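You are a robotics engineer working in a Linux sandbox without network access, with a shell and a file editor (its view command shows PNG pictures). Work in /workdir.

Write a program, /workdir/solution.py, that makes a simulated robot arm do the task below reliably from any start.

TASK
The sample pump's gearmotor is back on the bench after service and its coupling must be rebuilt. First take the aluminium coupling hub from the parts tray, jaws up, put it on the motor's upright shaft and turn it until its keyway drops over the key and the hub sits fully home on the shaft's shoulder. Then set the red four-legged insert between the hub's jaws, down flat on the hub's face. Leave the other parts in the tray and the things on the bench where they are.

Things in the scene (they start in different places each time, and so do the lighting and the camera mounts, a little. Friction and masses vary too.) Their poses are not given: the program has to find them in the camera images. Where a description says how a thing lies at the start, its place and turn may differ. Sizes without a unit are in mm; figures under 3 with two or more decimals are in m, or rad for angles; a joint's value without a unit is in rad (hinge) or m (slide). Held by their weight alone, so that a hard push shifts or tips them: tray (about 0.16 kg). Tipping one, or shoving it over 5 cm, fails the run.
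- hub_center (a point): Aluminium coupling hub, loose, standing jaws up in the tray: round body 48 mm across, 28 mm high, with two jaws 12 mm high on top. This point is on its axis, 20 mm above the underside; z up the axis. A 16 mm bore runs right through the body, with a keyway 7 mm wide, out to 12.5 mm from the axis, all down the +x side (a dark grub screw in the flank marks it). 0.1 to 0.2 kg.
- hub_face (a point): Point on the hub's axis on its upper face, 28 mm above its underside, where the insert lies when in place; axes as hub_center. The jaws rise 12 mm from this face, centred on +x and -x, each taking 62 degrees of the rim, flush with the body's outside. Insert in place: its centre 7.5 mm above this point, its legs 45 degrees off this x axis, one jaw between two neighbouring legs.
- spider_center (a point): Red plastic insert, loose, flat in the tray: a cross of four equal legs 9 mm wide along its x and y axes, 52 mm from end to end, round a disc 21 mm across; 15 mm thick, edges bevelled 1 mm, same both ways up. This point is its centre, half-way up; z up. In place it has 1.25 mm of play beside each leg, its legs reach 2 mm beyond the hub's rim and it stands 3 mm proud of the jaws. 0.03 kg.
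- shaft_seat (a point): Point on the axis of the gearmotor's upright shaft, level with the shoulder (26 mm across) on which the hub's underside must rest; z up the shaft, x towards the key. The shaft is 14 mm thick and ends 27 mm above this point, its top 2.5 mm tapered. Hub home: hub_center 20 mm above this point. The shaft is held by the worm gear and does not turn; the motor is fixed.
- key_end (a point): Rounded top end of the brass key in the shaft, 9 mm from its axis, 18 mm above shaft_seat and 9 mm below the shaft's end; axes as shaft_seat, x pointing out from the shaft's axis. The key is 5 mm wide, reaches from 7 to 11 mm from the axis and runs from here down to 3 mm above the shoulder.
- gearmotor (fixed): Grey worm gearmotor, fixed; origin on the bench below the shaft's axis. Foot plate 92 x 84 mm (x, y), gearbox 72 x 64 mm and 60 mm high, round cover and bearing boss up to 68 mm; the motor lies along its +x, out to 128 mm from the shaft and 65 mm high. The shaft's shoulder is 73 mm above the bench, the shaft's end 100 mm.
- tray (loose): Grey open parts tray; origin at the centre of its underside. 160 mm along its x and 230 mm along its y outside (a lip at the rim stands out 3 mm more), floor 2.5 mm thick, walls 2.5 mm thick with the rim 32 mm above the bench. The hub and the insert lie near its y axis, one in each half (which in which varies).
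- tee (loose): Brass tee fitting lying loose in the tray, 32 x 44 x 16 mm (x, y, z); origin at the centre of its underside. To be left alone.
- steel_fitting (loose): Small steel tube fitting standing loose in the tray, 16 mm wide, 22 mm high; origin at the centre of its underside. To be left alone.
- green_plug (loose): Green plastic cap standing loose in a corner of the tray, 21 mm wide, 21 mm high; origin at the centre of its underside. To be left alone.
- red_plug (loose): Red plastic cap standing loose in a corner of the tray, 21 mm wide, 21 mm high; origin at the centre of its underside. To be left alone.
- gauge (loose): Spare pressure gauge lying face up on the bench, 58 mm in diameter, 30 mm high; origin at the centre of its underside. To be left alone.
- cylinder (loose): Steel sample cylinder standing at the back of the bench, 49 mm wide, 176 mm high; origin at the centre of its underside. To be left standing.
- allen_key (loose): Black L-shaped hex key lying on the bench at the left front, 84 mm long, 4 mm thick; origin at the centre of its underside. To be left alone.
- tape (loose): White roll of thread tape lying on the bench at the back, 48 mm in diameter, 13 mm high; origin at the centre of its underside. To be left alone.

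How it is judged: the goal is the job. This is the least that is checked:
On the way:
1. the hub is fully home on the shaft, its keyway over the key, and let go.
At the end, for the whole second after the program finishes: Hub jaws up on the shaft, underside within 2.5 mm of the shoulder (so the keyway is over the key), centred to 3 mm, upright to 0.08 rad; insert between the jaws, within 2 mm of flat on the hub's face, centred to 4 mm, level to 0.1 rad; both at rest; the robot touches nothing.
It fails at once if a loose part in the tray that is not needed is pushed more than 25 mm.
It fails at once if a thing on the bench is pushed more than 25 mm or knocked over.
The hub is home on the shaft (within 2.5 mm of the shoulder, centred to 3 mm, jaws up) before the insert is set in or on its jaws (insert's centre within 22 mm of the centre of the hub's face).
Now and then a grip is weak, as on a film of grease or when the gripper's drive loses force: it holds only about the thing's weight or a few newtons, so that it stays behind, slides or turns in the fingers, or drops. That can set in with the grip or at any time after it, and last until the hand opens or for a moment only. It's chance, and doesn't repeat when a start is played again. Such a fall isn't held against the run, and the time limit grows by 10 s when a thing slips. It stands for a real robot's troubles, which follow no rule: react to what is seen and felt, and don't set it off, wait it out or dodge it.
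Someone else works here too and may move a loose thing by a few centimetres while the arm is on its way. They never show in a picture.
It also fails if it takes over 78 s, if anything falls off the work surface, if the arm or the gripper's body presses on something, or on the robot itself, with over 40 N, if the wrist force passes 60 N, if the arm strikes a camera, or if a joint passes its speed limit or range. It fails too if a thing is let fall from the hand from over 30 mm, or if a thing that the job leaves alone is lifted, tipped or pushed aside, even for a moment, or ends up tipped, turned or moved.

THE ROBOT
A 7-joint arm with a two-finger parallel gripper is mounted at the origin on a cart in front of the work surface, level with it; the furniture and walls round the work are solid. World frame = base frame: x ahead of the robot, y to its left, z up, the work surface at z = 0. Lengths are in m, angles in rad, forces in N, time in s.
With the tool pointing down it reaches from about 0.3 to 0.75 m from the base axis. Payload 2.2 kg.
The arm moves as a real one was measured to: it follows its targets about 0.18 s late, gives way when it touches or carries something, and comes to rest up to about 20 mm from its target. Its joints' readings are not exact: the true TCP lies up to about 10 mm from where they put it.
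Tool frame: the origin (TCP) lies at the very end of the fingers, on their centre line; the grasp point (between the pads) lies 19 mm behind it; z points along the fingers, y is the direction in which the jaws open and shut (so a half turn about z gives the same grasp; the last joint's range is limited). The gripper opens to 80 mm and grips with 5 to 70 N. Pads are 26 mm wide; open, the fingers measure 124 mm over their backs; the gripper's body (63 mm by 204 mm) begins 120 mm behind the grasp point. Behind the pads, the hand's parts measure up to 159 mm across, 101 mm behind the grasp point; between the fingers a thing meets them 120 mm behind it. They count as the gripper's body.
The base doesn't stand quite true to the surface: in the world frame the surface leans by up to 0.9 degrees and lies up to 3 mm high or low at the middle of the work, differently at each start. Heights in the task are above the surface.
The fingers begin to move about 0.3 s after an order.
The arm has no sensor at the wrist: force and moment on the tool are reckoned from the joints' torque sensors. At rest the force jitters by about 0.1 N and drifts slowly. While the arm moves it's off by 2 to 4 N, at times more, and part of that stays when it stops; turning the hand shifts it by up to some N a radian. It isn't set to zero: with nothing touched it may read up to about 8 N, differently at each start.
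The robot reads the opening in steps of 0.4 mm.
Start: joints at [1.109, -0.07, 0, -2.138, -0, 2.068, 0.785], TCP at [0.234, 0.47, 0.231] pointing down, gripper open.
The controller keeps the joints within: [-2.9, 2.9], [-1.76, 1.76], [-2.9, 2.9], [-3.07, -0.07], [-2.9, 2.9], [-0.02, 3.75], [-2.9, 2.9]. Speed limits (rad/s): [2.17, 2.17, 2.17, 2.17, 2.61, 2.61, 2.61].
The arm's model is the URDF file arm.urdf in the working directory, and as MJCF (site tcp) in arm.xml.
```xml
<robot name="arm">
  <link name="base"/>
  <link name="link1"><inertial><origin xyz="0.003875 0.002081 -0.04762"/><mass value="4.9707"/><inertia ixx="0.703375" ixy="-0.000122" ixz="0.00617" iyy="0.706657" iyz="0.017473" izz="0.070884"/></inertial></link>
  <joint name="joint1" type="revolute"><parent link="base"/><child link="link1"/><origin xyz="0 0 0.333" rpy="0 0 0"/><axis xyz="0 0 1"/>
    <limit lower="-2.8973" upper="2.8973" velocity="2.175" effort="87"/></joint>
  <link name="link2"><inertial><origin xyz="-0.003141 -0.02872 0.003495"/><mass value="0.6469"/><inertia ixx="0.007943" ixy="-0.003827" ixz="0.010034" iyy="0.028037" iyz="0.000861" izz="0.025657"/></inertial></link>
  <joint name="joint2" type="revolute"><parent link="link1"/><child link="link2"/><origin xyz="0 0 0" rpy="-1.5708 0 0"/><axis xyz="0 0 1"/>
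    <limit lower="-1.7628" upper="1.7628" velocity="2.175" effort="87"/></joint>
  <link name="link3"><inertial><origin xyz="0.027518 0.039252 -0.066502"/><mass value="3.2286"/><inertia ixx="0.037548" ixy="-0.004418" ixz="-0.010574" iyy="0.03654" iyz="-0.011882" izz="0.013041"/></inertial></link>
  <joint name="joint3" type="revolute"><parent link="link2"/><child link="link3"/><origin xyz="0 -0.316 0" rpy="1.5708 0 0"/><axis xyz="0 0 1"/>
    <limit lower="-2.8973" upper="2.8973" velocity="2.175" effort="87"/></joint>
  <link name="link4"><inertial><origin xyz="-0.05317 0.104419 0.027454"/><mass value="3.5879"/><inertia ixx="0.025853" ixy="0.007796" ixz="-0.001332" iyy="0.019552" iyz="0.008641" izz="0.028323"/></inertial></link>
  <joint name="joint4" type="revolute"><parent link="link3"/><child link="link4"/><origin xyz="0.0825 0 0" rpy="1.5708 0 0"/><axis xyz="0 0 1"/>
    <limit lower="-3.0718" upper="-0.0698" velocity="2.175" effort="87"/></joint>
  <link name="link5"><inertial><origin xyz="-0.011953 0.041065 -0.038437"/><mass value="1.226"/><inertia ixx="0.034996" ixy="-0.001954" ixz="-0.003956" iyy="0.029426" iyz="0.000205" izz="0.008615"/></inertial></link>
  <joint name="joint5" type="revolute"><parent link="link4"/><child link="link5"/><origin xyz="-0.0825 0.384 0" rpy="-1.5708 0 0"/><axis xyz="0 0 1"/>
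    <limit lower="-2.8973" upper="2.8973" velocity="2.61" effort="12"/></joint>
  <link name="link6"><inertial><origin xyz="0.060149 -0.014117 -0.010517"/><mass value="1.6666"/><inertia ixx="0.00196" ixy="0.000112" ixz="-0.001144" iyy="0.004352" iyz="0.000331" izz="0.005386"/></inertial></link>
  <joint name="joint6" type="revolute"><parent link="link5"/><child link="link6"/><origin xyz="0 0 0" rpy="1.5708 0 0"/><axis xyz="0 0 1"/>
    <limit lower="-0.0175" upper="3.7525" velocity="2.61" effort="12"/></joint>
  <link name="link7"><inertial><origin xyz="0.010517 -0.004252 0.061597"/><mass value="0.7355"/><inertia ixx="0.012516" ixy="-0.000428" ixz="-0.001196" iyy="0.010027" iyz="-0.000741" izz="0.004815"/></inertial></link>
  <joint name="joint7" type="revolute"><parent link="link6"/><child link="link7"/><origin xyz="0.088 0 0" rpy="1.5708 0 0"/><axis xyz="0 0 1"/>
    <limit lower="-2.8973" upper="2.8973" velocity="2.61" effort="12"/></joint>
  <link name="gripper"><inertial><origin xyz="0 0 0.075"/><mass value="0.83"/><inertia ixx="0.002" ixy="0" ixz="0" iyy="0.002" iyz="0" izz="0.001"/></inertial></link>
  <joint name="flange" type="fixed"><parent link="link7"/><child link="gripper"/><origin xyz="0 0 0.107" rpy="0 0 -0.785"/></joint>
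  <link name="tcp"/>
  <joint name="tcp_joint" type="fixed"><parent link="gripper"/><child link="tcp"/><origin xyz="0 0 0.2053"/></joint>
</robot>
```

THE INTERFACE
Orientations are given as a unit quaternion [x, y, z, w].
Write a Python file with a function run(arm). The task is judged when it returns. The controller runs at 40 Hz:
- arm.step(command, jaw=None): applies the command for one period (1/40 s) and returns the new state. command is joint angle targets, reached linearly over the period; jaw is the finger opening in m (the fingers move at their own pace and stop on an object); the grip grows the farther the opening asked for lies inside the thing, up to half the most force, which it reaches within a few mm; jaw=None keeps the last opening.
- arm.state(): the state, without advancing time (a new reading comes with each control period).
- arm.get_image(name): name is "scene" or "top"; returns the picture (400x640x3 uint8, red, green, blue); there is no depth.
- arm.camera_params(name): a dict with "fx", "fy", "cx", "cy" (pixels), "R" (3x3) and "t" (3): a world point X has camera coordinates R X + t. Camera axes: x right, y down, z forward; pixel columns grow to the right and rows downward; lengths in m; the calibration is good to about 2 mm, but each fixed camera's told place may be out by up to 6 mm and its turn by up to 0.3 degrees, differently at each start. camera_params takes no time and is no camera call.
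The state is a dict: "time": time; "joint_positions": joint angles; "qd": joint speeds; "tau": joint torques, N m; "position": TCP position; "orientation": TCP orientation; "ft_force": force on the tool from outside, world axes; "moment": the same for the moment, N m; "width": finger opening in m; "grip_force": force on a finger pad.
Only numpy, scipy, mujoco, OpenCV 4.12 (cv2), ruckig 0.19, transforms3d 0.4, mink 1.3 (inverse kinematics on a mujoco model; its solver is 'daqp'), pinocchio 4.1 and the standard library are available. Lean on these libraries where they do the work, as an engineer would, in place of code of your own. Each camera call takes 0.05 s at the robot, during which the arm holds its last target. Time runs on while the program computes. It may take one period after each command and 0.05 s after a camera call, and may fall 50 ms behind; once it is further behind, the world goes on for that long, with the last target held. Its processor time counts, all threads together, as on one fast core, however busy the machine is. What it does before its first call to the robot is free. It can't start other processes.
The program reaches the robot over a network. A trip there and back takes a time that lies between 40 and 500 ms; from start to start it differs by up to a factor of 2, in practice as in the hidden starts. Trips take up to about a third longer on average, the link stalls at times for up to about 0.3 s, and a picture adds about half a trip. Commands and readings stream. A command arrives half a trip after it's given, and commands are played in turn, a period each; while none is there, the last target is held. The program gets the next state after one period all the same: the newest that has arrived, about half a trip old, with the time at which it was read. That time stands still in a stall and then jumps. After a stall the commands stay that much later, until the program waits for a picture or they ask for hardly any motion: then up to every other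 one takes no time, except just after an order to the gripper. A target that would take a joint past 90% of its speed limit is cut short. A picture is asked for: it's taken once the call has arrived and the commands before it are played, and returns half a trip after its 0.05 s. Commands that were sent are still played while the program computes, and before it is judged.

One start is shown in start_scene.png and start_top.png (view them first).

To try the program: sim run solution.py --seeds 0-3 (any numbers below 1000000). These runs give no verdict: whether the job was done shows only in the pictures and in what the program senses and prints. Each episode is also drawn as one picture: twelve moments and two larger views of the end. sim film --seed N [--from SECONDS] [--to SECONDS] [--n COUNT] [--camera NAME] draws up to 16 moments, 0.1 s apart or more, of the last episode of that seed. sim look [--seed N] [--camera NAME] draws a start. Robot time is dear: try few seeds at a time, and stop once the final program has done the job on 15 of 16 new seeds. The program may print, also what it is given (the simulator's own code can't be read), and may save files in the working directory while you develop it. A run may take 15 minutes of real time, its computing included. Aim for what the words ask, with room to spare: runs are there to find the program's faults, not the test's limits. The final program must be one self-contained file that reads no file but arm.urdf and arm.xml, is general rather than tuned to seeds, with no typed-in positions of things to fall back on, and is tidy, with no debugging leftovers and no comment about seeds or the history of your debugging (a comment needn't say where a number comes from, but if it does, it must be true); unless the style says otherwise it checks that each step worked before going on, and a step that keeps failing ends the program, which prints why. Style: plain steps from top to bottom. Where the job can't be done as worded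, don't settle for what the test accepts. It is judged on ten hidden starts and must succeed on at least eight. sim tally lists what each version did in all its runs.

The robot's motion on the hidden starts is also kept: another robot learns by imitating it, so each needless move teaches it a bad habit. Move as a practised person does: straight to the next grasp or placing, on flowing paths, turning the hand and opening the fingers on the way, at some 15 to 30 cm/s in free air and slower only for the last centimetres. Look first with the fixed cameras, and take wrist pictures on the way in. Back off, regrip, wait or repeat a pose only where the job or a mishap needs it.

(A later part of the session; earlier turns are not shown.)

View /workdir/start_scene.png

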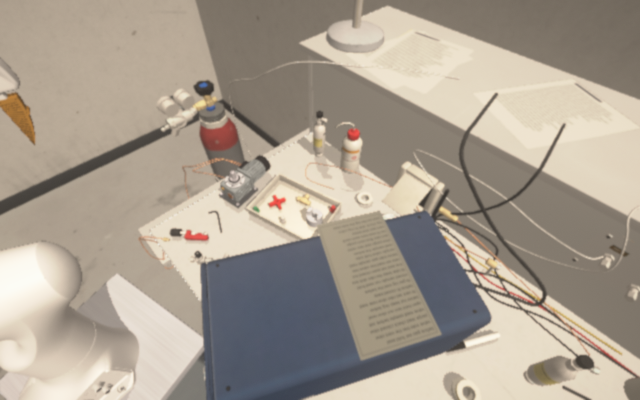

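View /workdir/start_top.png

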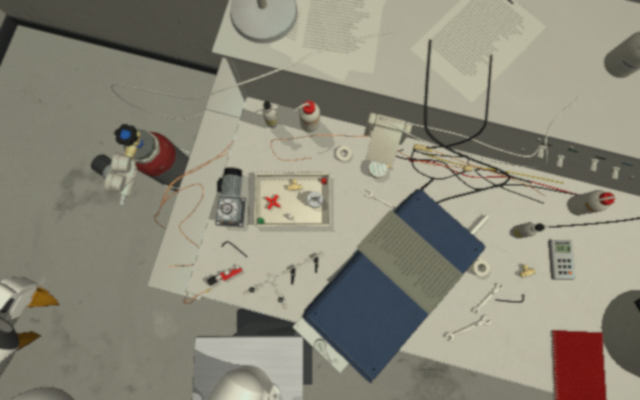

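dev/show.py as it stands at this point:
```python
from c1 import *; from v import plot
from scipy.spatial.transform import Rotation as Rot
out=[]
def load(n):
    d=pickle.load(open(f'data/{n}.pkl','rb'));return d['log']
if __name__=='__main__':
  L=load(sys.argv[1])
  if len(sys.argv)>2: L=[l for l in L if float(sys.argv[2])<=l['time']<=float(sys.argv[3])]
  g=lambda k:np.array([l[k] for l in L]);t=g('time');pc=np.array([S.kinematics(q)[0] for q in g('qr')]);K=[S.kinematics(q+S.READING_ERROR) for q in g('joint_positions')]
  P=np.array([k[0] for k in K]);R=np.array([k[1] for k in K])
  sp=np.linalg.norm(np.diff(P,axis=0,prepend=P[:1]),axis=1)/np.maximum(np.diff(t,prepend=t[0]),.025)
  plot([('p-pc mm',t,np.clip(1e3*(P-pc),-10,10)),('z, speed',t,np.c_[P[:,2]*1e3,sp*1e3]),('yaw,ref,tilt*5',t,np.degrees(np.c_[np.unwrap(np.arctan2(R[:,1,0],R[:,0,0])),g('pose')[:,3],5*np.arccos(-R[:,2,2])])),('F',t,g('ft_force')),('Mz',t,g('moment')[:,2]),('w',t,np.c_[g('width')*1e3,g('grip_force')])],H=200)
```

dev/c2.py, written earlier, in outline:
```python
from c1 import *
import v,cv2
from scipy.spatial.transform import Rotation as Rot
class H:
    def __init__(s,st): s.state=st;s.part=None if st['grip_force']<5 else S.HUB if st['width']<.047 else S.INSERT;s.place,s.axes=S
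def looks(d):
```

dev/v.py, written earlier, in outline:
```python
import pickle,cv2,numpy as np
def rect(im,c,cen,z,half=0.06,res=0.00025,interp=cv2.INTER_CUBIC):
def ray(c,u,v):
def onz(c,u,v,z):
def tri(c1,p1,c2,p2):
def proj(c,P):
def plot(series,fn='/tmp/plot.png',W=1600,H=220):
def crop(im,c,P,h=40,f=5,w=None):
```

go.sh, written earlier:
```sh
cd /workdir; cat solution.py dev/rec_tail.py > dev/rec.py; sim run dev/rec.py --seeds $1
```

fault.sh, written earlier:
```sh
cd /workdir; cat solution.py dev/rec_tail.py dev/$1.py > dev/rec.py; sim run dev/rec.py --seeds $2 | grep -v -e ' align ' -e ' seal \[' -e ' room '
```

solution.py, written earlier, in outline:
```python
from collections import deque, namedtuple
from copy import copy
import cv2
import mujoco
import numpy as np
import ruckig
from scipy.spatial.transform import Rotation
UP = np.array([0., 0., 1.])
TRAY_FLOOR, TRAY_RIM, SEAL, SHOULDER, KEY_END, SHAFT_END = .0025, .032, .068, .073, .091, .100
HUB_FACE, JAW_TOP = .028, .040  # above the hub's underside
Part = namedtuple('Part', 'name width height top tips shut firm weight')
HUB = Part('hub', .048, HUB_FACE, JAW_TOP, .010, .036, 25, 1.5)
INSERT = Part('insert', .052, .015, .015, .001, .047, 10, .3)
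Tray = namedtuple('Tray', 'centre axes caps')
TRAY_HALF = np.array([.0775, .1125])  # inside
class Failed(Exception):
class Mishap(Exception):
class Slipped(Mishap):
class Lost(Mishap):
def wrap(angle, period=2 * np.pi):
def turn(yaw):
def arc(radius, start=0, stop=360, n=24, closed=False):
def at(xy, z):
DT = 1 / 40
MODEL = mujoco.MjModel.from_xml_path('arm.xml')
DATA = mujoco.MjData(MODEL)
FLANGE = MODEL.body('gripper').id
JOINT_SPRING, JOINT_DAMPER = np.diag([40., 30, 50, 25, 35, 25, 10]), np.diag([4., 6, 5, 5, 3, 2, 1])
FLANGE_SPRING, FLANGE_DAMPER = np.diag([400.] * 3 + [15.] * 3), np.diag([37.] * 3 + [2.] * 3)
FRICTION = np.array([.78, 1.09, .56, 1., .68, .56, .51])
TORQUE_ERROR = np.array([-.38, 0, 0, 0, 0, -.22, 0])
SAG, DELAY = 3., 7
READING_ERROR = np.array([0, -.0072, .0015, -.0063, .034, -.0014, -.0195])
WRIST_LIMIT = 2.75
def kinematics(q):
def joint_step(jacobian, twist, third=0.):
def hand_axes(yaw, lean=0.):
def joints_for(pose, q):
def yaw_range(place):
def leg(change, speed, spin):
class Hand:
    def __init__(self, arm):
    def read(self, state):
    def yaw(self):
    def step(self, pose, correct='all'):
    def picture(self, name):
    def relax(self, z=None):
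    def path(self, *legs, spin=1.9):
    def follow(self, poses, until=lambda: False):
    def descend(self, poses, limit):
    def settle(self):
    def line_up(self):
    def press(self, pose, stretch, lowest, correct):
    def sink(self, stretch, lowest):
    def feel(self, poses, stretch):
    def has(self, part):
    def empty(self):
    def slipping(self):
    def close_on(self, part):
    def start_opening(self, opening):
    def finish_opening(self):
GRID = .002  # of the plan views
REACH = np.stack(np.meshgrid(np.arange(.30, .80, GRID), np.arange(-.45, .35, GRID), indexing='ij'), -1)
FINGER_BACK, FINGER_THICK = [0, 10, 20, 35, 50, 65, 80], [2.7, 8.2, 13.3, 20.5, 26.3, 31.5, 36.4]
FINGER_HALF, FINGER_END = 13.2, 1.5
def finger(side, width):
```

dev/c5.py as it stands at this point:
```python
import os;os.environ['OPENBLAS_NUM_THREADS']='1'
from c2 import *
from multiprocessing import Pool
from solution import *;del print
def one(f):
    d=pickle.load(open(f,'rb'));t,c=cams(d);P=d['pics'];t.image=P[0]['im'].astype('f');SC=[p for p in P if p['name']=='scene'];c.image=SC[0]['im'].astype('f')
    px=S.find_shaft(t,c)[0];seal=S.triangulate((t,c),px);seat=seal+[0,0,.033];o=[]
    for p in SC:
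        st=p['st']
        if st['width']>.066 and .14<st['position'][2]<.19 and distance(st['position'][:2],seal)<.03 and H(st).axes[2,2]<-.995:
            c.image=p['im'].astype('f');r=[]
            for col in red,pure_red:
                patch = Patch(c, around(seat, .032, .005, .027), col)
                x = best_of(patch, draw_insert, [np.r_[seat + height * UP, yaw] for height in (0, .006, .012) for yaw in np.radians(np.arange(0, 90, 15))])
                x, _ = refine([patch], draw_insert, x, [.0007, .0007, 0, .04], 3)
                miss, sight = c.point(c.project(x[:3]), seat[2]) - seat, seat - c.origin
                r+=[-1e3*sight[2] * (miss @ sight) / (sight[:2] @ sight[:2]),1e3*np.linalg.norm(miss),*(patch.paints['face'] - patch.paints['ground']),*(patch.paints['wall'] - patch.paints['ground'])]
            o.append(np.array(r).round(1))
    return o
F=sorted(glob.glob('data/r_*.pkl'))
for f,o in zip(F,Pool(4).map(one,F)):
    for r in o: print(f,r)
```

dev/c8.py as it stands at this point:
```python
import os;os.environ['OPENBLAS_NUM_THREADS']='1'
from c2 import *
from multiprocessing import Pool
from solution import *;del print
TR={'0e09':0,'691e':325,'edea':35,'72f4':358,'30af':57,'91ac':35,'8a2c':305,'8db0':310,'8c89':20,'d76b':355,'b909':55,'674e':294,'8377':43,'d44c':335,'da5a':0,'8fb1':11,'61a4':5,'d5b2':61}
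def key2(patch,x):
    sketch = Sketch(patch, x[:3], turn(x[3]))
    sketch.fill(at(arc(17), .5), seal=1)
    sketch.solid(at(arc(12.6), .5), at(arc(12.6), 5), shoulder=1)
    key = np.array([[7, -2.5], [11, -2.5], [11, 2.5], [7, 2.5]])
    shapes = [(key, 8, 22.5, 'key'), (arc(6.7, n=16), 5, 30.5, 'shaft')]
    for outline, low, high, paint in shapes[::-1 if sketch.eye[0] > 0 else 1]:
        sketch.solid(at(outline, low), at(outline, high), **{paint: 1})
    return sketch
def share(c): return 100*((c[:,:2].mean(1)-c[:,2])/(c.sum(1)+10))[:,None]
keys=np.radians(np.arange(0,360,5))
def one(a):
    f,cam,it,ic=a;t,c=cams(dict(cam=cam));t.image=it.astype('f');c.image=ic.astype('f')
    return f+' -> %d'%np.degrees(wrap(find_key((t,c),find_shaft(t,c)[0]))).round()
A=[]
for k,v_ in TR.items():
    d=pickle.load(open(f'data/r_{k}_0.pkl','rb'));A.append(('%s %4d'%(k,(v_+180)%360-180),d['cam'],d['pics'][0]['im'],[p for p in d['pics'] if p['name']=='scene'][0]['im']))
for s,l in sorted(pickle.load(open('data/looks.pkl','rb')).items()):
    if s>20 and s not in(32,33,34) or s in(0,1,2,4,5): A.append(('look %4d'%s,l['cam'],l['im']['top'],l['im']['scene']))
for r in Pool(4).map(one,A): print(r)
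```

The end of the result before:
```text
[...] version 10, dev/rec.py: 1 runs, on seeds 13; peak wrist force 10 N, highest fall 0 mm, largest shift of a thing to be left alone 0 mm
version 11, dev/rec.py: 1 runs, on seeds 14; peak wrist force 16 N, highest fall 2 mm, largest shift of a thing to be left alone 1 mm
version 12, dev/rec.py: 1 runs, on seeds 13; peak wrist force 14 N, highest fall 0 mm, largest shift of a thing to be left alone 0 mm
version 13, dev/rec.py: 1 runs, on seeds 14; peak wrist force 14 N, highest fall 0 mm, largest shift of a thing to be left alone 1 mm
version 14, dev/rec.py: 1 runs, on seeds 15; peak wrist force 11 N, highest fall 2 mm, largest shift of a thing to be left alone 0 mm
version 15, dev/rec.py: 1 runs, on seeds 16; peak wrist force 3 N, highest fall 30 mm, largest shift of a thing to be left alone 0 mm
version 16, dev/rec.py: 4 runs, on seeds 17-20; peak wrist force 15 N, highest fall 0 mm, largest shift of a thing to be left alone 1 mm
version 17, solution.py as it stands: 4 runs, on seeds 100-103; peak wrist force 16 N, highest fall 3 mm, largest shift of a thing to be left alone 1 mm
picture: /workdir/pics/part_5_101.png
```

```bash
cd /workdir && sed -i 's/cat solution.py/cat dev\/sol_debug.py/' dev/go.sh dev/fault.sh && sh dev/go.sh 101
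```

```bash
cd /workdir && python -c "
import cv2,numpy as np
a=cv2.imread('pics/part_5_101.png');print(a.shape);h,w=a.shape[0]//4,a.shape[1]//4
T=[cv2.resize(a[r*h+int(.18*h):r*h+int(.52*h),c*w+int(.28*w):c*w+int(.54*w)],(330,330),interpolation=cv2.INTER_CUBIC) for r in range(4) for c in range(4)]
cv2.imwrite('/tmp/a.png',np.vstack([np.hstack(T[i:i+4]) for i in range(0,16,4)]))"
```

View /tmp/a.png

```text
seed 101: ran (47.15 s, 1.03 s of it while the program computed)
  peaks (forces smoothed over 0.04 s; joint_speed as a share of its limit): {'wrist_N': 16.02, 'joint_speed': 0.68}
  printed:
    0.3 align top 62 [ 0.4905 -0.6767] [320.5738 186.6774]
    0.8 hub score 0.83470416 0.2584959
    1.1 survey [0.6597 0.0097 0.068 ] 350.0 264.70825203639254 [ 0.556  -0.1668  0.0025] [ 0.5999 -0.2713  0.0025]
    1.1 room 0.01905119093519928 48.35631385890823 0.0
    5.0 align top 28 [-0.8589 -0.3922] [319.797  186.3415]
    5.2 align scene 76 [-1.6218 -1.5929] [318.1734 201.54  ]
    5.2 seal [0.6608 0.0082 0.0604]
    5.2 hub there 0.82051504 0.82051504
    7.1 grip hub [-0.0006 -0.      0.0102] 0.00884957568253375 -0.0038038936713002715
    9.2 align top 26 [-0.1331  0.8858] [319.5329 186.7778]
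    9.4 align scene 63 [-0.1073  1.7433] [317.7958 202.5465]
    9.4 seal [0.661  0.0065 0.0655]
    11.6 sunk 0.01649087220927617
    12.8 swept 0.016525130174011166 23.010575561789647
    14.8 swept 0.016737940816278107 -23.350163388755224
    18.0 swept 0.016161595041225385 -93.34661465026659
    20.5 home 0.016051907803559196 [ 0.0012  0.0016 -0.017 ] True -120.57008887685129
    20.6 insert [ 0.6008 -0.2749 -0.0013] [ 0.6009 -0.2749 -0.0013  1.3264]
    21.2 seal contrast 0.20231324
    21.2 Trying again: the hub is not down on the shoulder.
    23.6 seal contrast 0.20308411
    23.6 room 0.05 85.6664519310139 0.0
    25.6 align top 46 [-0.0658  0.5371] [319.471  187.2058]
    25.8 align scene 72 [0.173  0.8906] [317.852  203.1436]
    25.8 seal [0.6613 0.0061 0.0681]
    27.6 grip hub [0.0002 0.     0.0096] 0.09100930171738073 6.548705657322823e-05
    28.2 sunk 0.017164140460665347
    29.8 swept 0.017390615900751846 22.98595318892039
    31.8 swept 0.016876349830350176 -23.14698058050366
    34.1 home 0.011612677514979255 [-0.0045  0.0005 -0.0067] True -45.911206696332705
    34.3 insert [ 0.6013 -0.275   0.0026] [ 0.6014 -0.2749  0.0026  1.325 ]
    34.8 seal contrast 0.025518537
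    34.8 room 0.01833808997312702 75.91801199761618 6.000000000000012
    37.1 align top 22 [-0.2152 -0.156 ] [319.3389 187.1023]
    37.2 align scene 75 [-0.3937 -0.8203] [317.564  202.6196]
    37.2 seal [0.6619 0.006  0.0653]
    37.2 insert [ 0.6011 -0.2753  0.0026] [ 0.6011 -0.2753  0.0026  1.3222]
    37.2 room 0.018361669927598946 75.75432514275192 5.9999999999999725
    38.9 touch 0.00047455549139806263 0.0005400425479712909 -0.002703126474682377
    39.6 grip insert [-0.0066 -0.      0.001 ] 0.004747845913911308 0.001240042547971291
    41.9 align top 29 [ 1.787  -0.5026] [320.58   186.7712]
    42.1 align scene 48 [0.5062 0.4128] [317.8959 202.815 ]
    42.1 seal [0.6623 0.0091 0.0639]
    42.1 held 0.048576 35.00002325512469 [-0.0066 -0.      0.001 ] [-0.005  -0.001   0.0037] 1.2987065536829199 [array([103.6752]), array([142.9944])]
    44.1 sunk 0.0014229305938439074 [ 0.0002 -0.0001 -0.0146]
    45.7 final [ 0.0012 -0.0017 -0.    ] -0.0001473499764380653 -0.4443036465794038 [70.4755]
    45.7 The hub is home on the shaft and the insert lies between its jaws.
    saved r_f575_0
seed 101 drawn, picture: /workdir/pics/film_41_101.png
1 run
```

```text
(900, 1200, 3)
```

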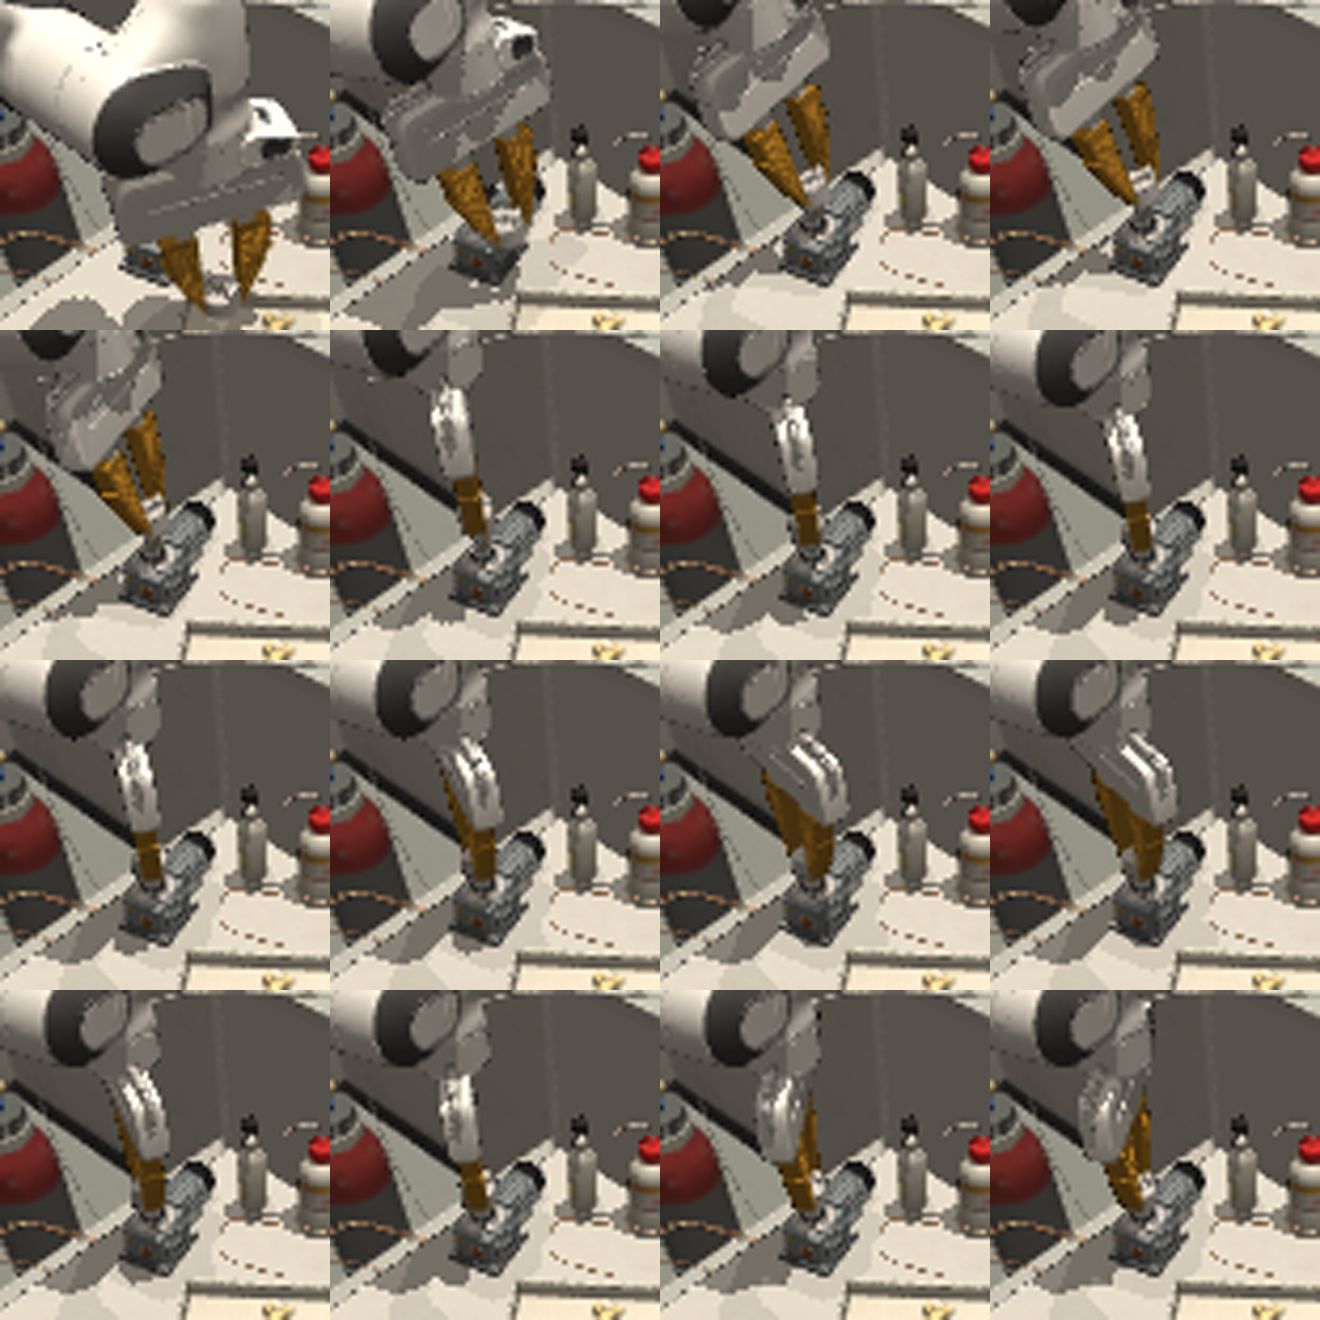

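```bash
cd /workdir/dev && python show.py r_f575_0 11 35; cat > c9.py <<'E'
import os;os.environ['OPENBLAS_NUM_THREADS']='1'
from c2 import *
from multiprocessing import Pool
from solution import *;del print
import v
HUBS={'0e09':234,'691e':207,'edea':57,'72f4':0,'30af':140,'91ac':159,'8a2c':147,'8db0':39,'8c89':71,'d76b':140,'b909':215,'674e':25,'8377':30,'d44c':192,'da5a':223,'8fb1':241,'61a4':65,'d5b2':168,'f575':90,'e827':238}
def get(k):
    d=pickle.load(open(f'data/r_{k}_0.pkl','rb'));t,c=cams(d);t.image=d['pics'][0]['im'].astype('f');c.image=[p for p in d['pics'] if p['name']=='scene'][0]['im'].astype('f')
    g=[l for l in d['log'] if l['grip_force']>25][0];xy=window(g['position'],.1)
    x=measure_hub(t,peak(hub_scores(t,xy,.0025)*(distance(xy,g['position'])<.03),xy)[0],.0025);return d,t,c,x
def one(k):
    d,t,c,x=get(k);p=Patch(t,around(x[:3],.031,.012,.03));steps=[.0007,.0007,0,.06,.05,.05]
    both=[refine([p],draw_hub,x+[0,0,0,h,0,0],steps,2) for h in(0,np.pi)]
    T=[v.crop(d['pics'][0]['im'],d['cam']['top'],x[:3]+[0,0,.02],13,10),cv2.resize(v.crop(c.image.astype('u1'),d['cam']['scene'],x[:3]+[0,0,.02],17,8),(270,270))]
    T[0]=cv2.normalize(T[0],None,0,255,cv2.NORM_MINMAX);cv2.putText(T[0],k,(5,15),0,.6,(0,0,255))
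    u=t.project(x[:3]+turn(np.radians(HUBS[k]))@[.03,0,.028])-t.project(x[:3]+[0,0,.028]);cv2.line(T[0],tuple((135+9*u).astype(int).tolist()),tuple((135+12*u).astype(int).tolist()),(0,0,255),2)
    return f'{k} true {HUBS[k]} est {np.degrees(x[3])%360:.0f} cost {both[0][1]:.1f} {both[1][1]:.1f} sun {x[4:]}',T
if __name__=='__main__':
    R=Pool(4).map(one,HUBS);print('\n'.join(r[0] for r in R));v.grid(sum((r[1] for r in R),[]),8)
E
python c9.py
```

View /tmp/plot.png

View /tmp/a.png

```text
0e09 true 234 est 233 cost 101.9 125.5 sun [ 0.22 -0.03]
691e true 207 est 205 cost 159.4 172.6 sun [-0.2  -0.07]
edea true 57 est 59 cost 131.4 130.0 sun [0.01 0.13]
72f4 true 0 est 1 cost 146.7 156.9 sun [-0.26  0.03]
30af true 140 est 140 cost 157.3 215.8 sun [0.28 0.02]
91ac true 159 est 160 cost 140.5 221.2 sun [-0.14 -0.2 ]
8a2c true 147 est 146 cost 76.5 121.1 sun [0.57 0.54]
8db0 true 39 est 40 cost 144.1 180.2 sun [-0.04 -0.2 ]
8c89 true 71 est 72 cost 104.5 127.9 sun [-0.14 -0.16]
d76b true 140 est 141 cost 174.4 236.0 sun [-0.03 -0.55]
b909 true 215 est 216 cost 134.8 204.6 sun [ 0.07 -0.21]
674e true 25 est 204 cost 229.7 258.2 sun [0.33 0.07]
8377 true 30 est 26 cost 188.1 186.3 sun [-0.3  -0.17]
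d44c true 192 est 193 cost 123.4 168.2 sun [-0.01 -0.25]
da5a true 223 est 224 cost 134.5 167.2 sun [0.2  0.02]
8fb1 true 241 est 240 cost 179.6 209.0 sun [-0.27  0.45]
61a4 true 65 est 65 cost 102.3 133.0 sun [-0.19 -0.22]
d5b2 true 168 est 169 cost 238.8 278.0 sun [-0.51 -1.28]
f575 true 90 est 83 cost 221.8 227.2 sun [-0.02 -0.27]
e827 true 238 est 236 cost 265.8 338.0 sun [-0.12  0.1 ]
```

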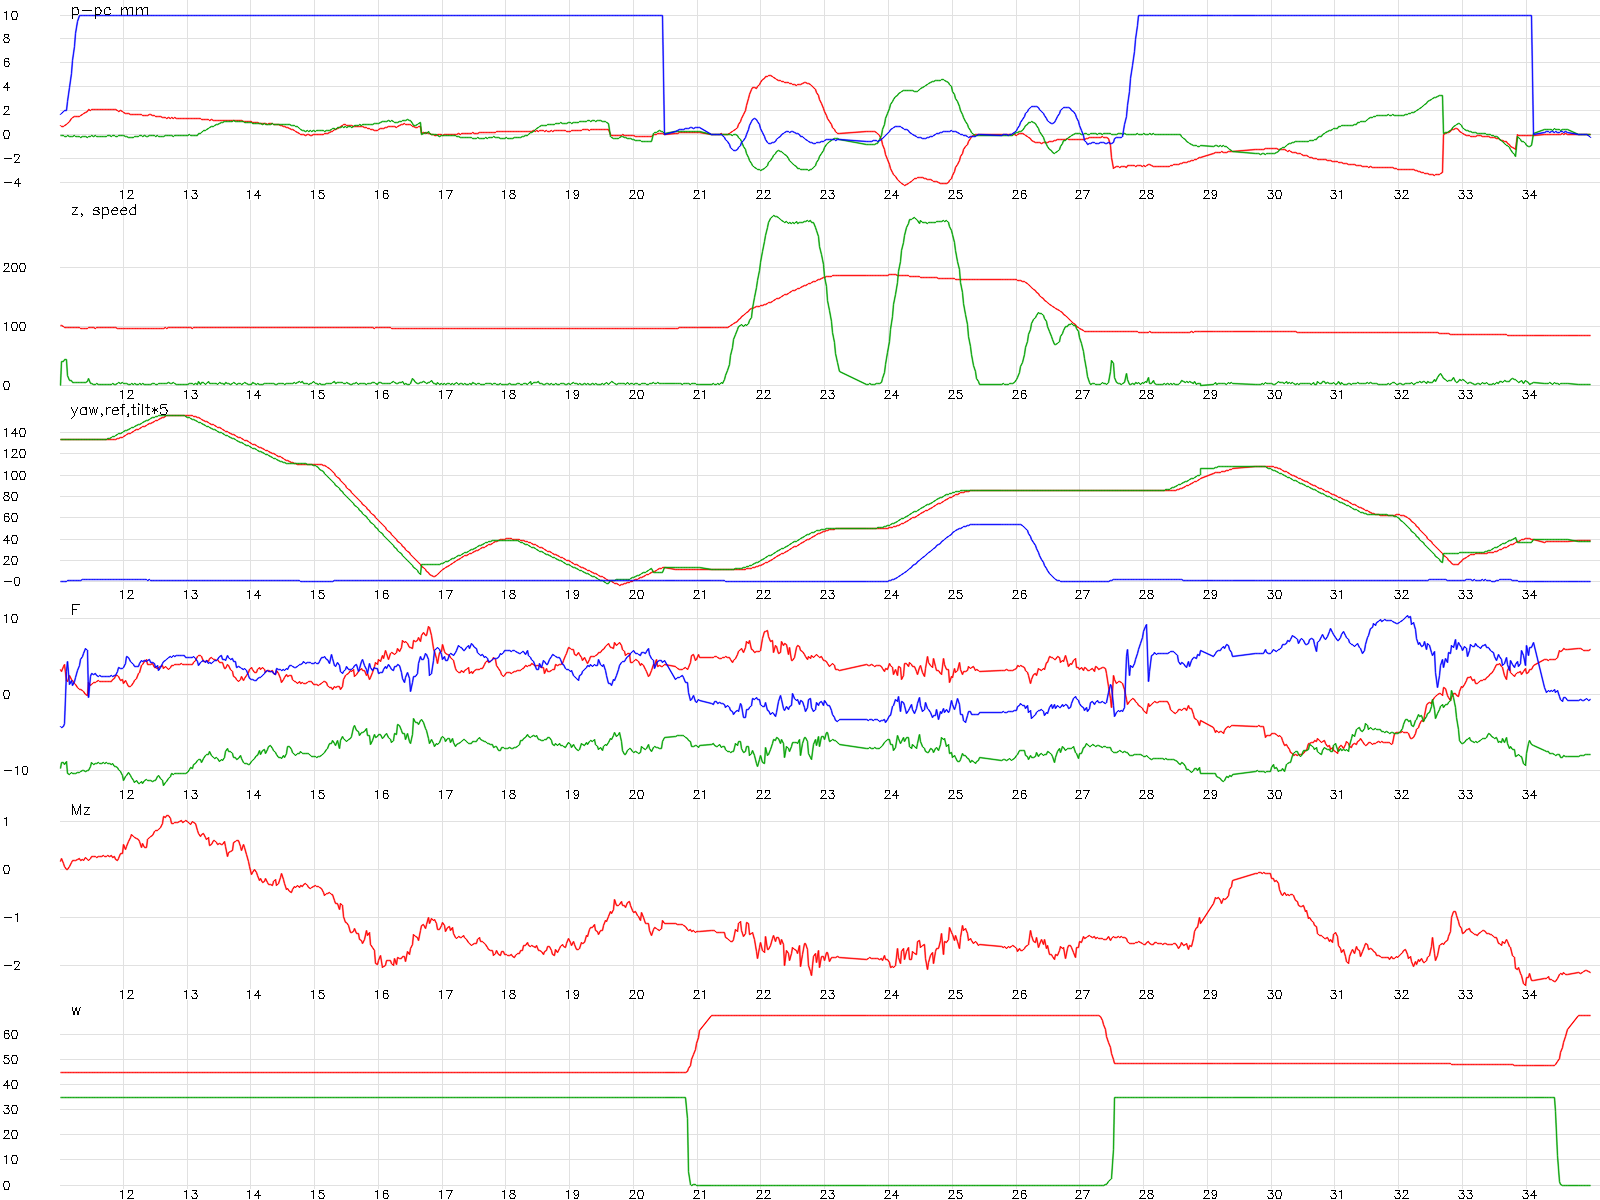

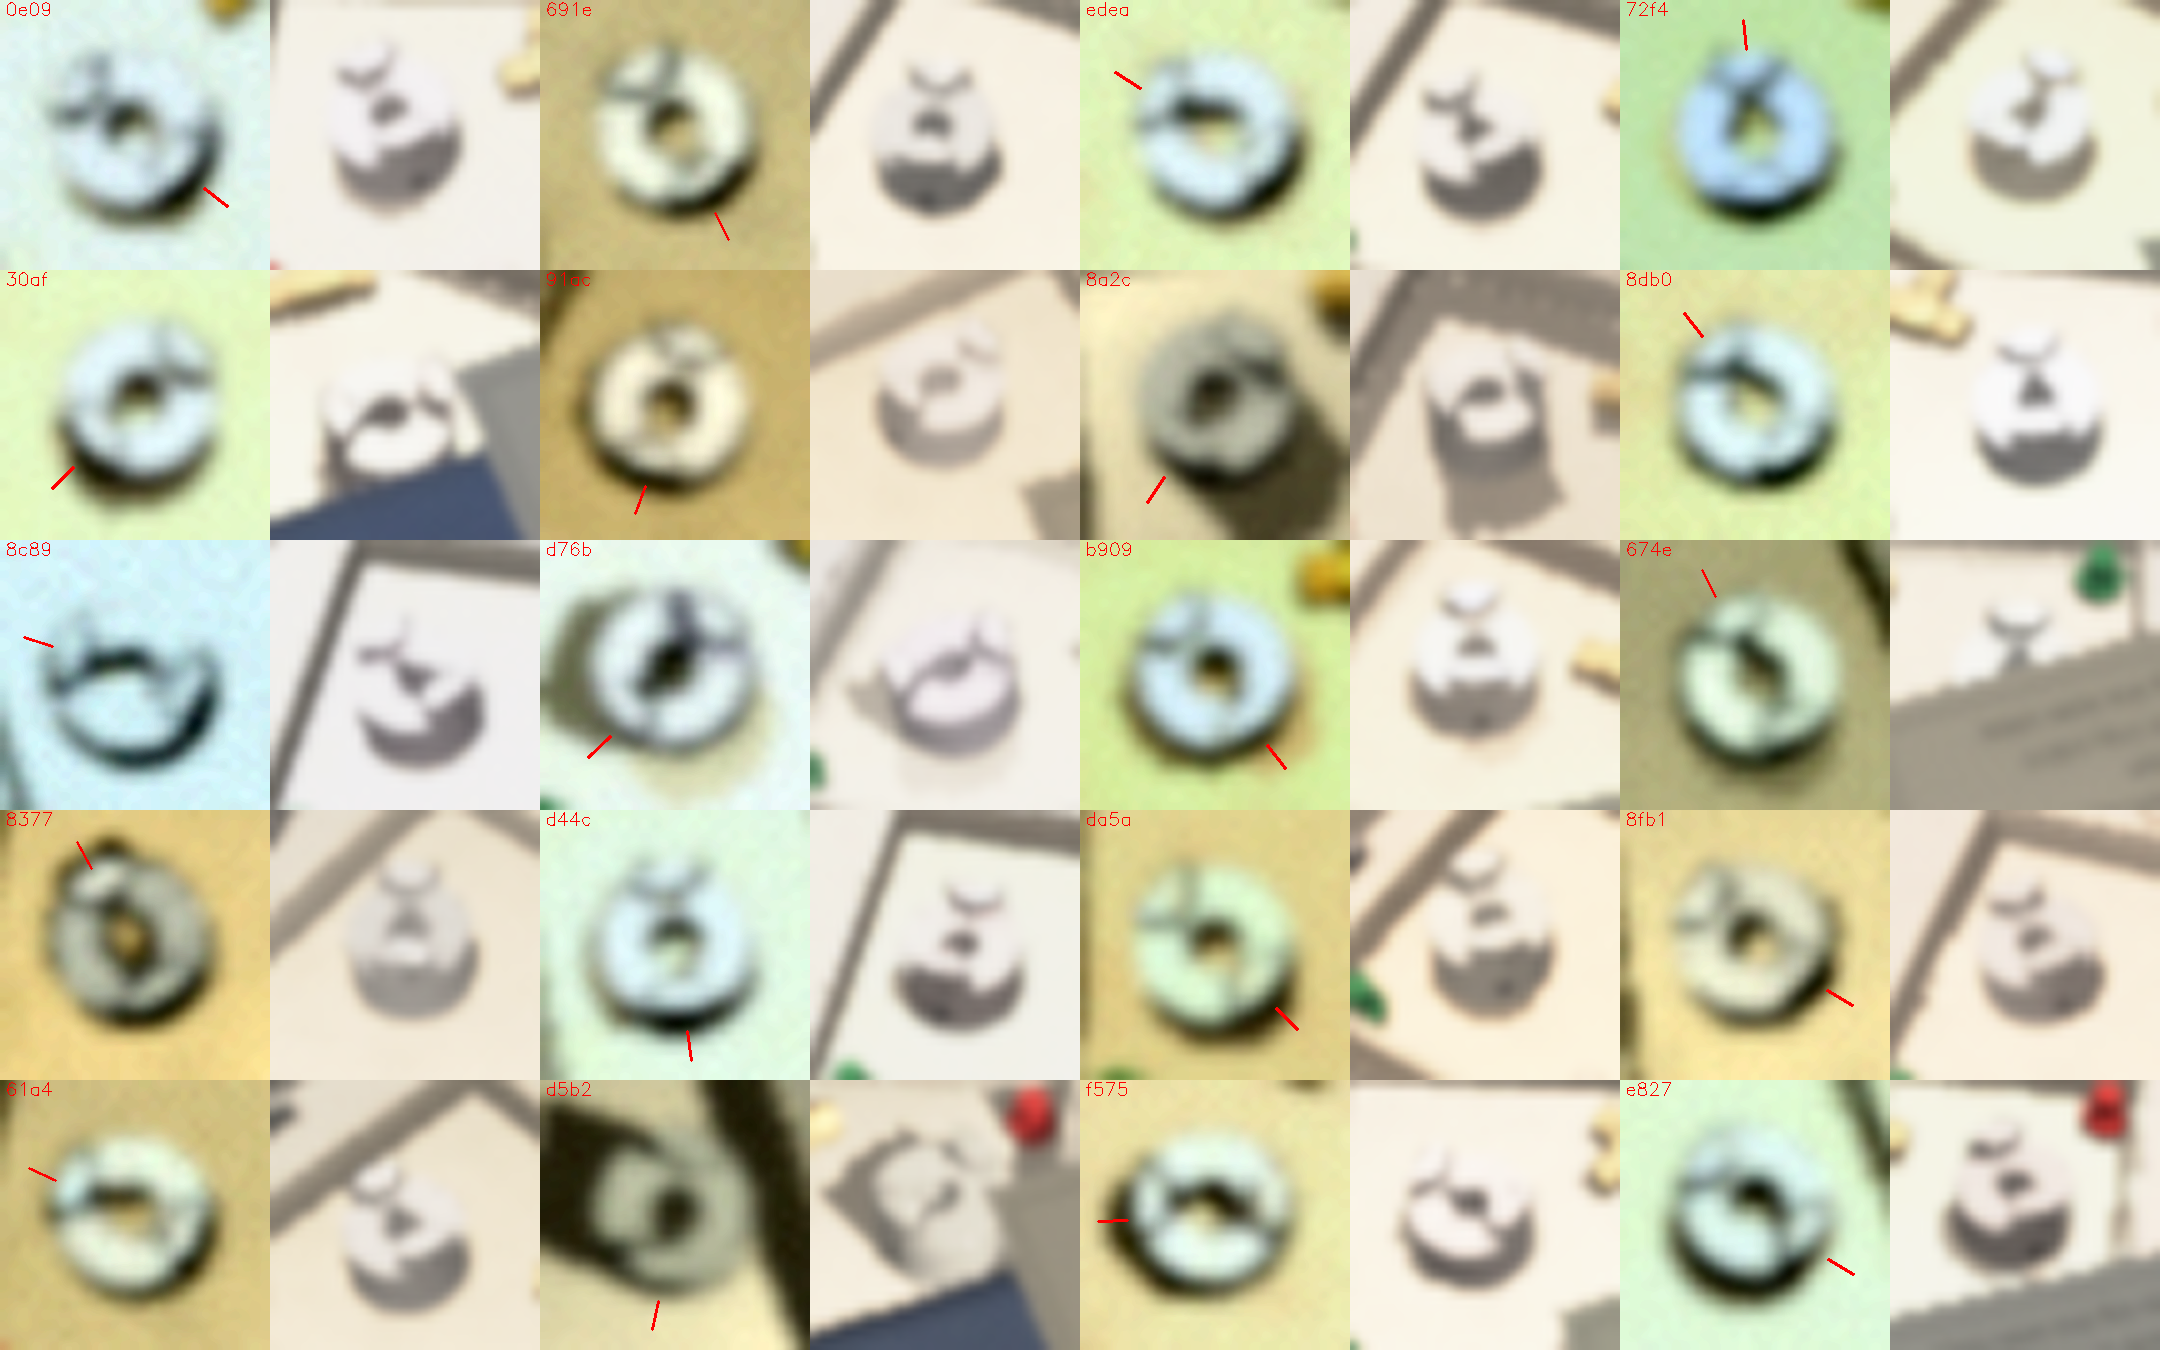

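```bash
cd /workdir/dev && cat > c10.py <<'E'
from show import *
P=[]
for f,a,b in(('r_f575_0',11.5,21),('r_f575_0',28,34.5),('r_30af_0',16.5,20.5),('r_674e_1',19,30.5),('r_d5b2_0',11.5,25),('r_8377_1',21,28.5)):
    L=load(f);g=lambda k:np.array([l[k] for l in L]);t=g('time');qc=g('qc');q=g('joint_positions');qd=g('qd');qr=g('qr');o=[];T=[]
    for k in np.nonzero((t>a)&(t<b))[0]:
        fl=S.kinematics(q[k])[3];K=S.JOINT_SPRING+fl.T@S.FLANGE_SPRING@fl;D=S.JOINT_DAMPER+fl.T@S.FLANGE_DAMPER@fl
        o.append([(K@(qc[k-6]-q[k])-D@qd[k])[6],-(g('moment')[k,2] if 0 else L[k]['moment'][2])*-1,qd[k,6]]);T.append(t[k])
    P.append((f,T,np.clip(o,-3,3)))
plot(P,H=230)
E
python c10.py
```

View /tmp/plot.png

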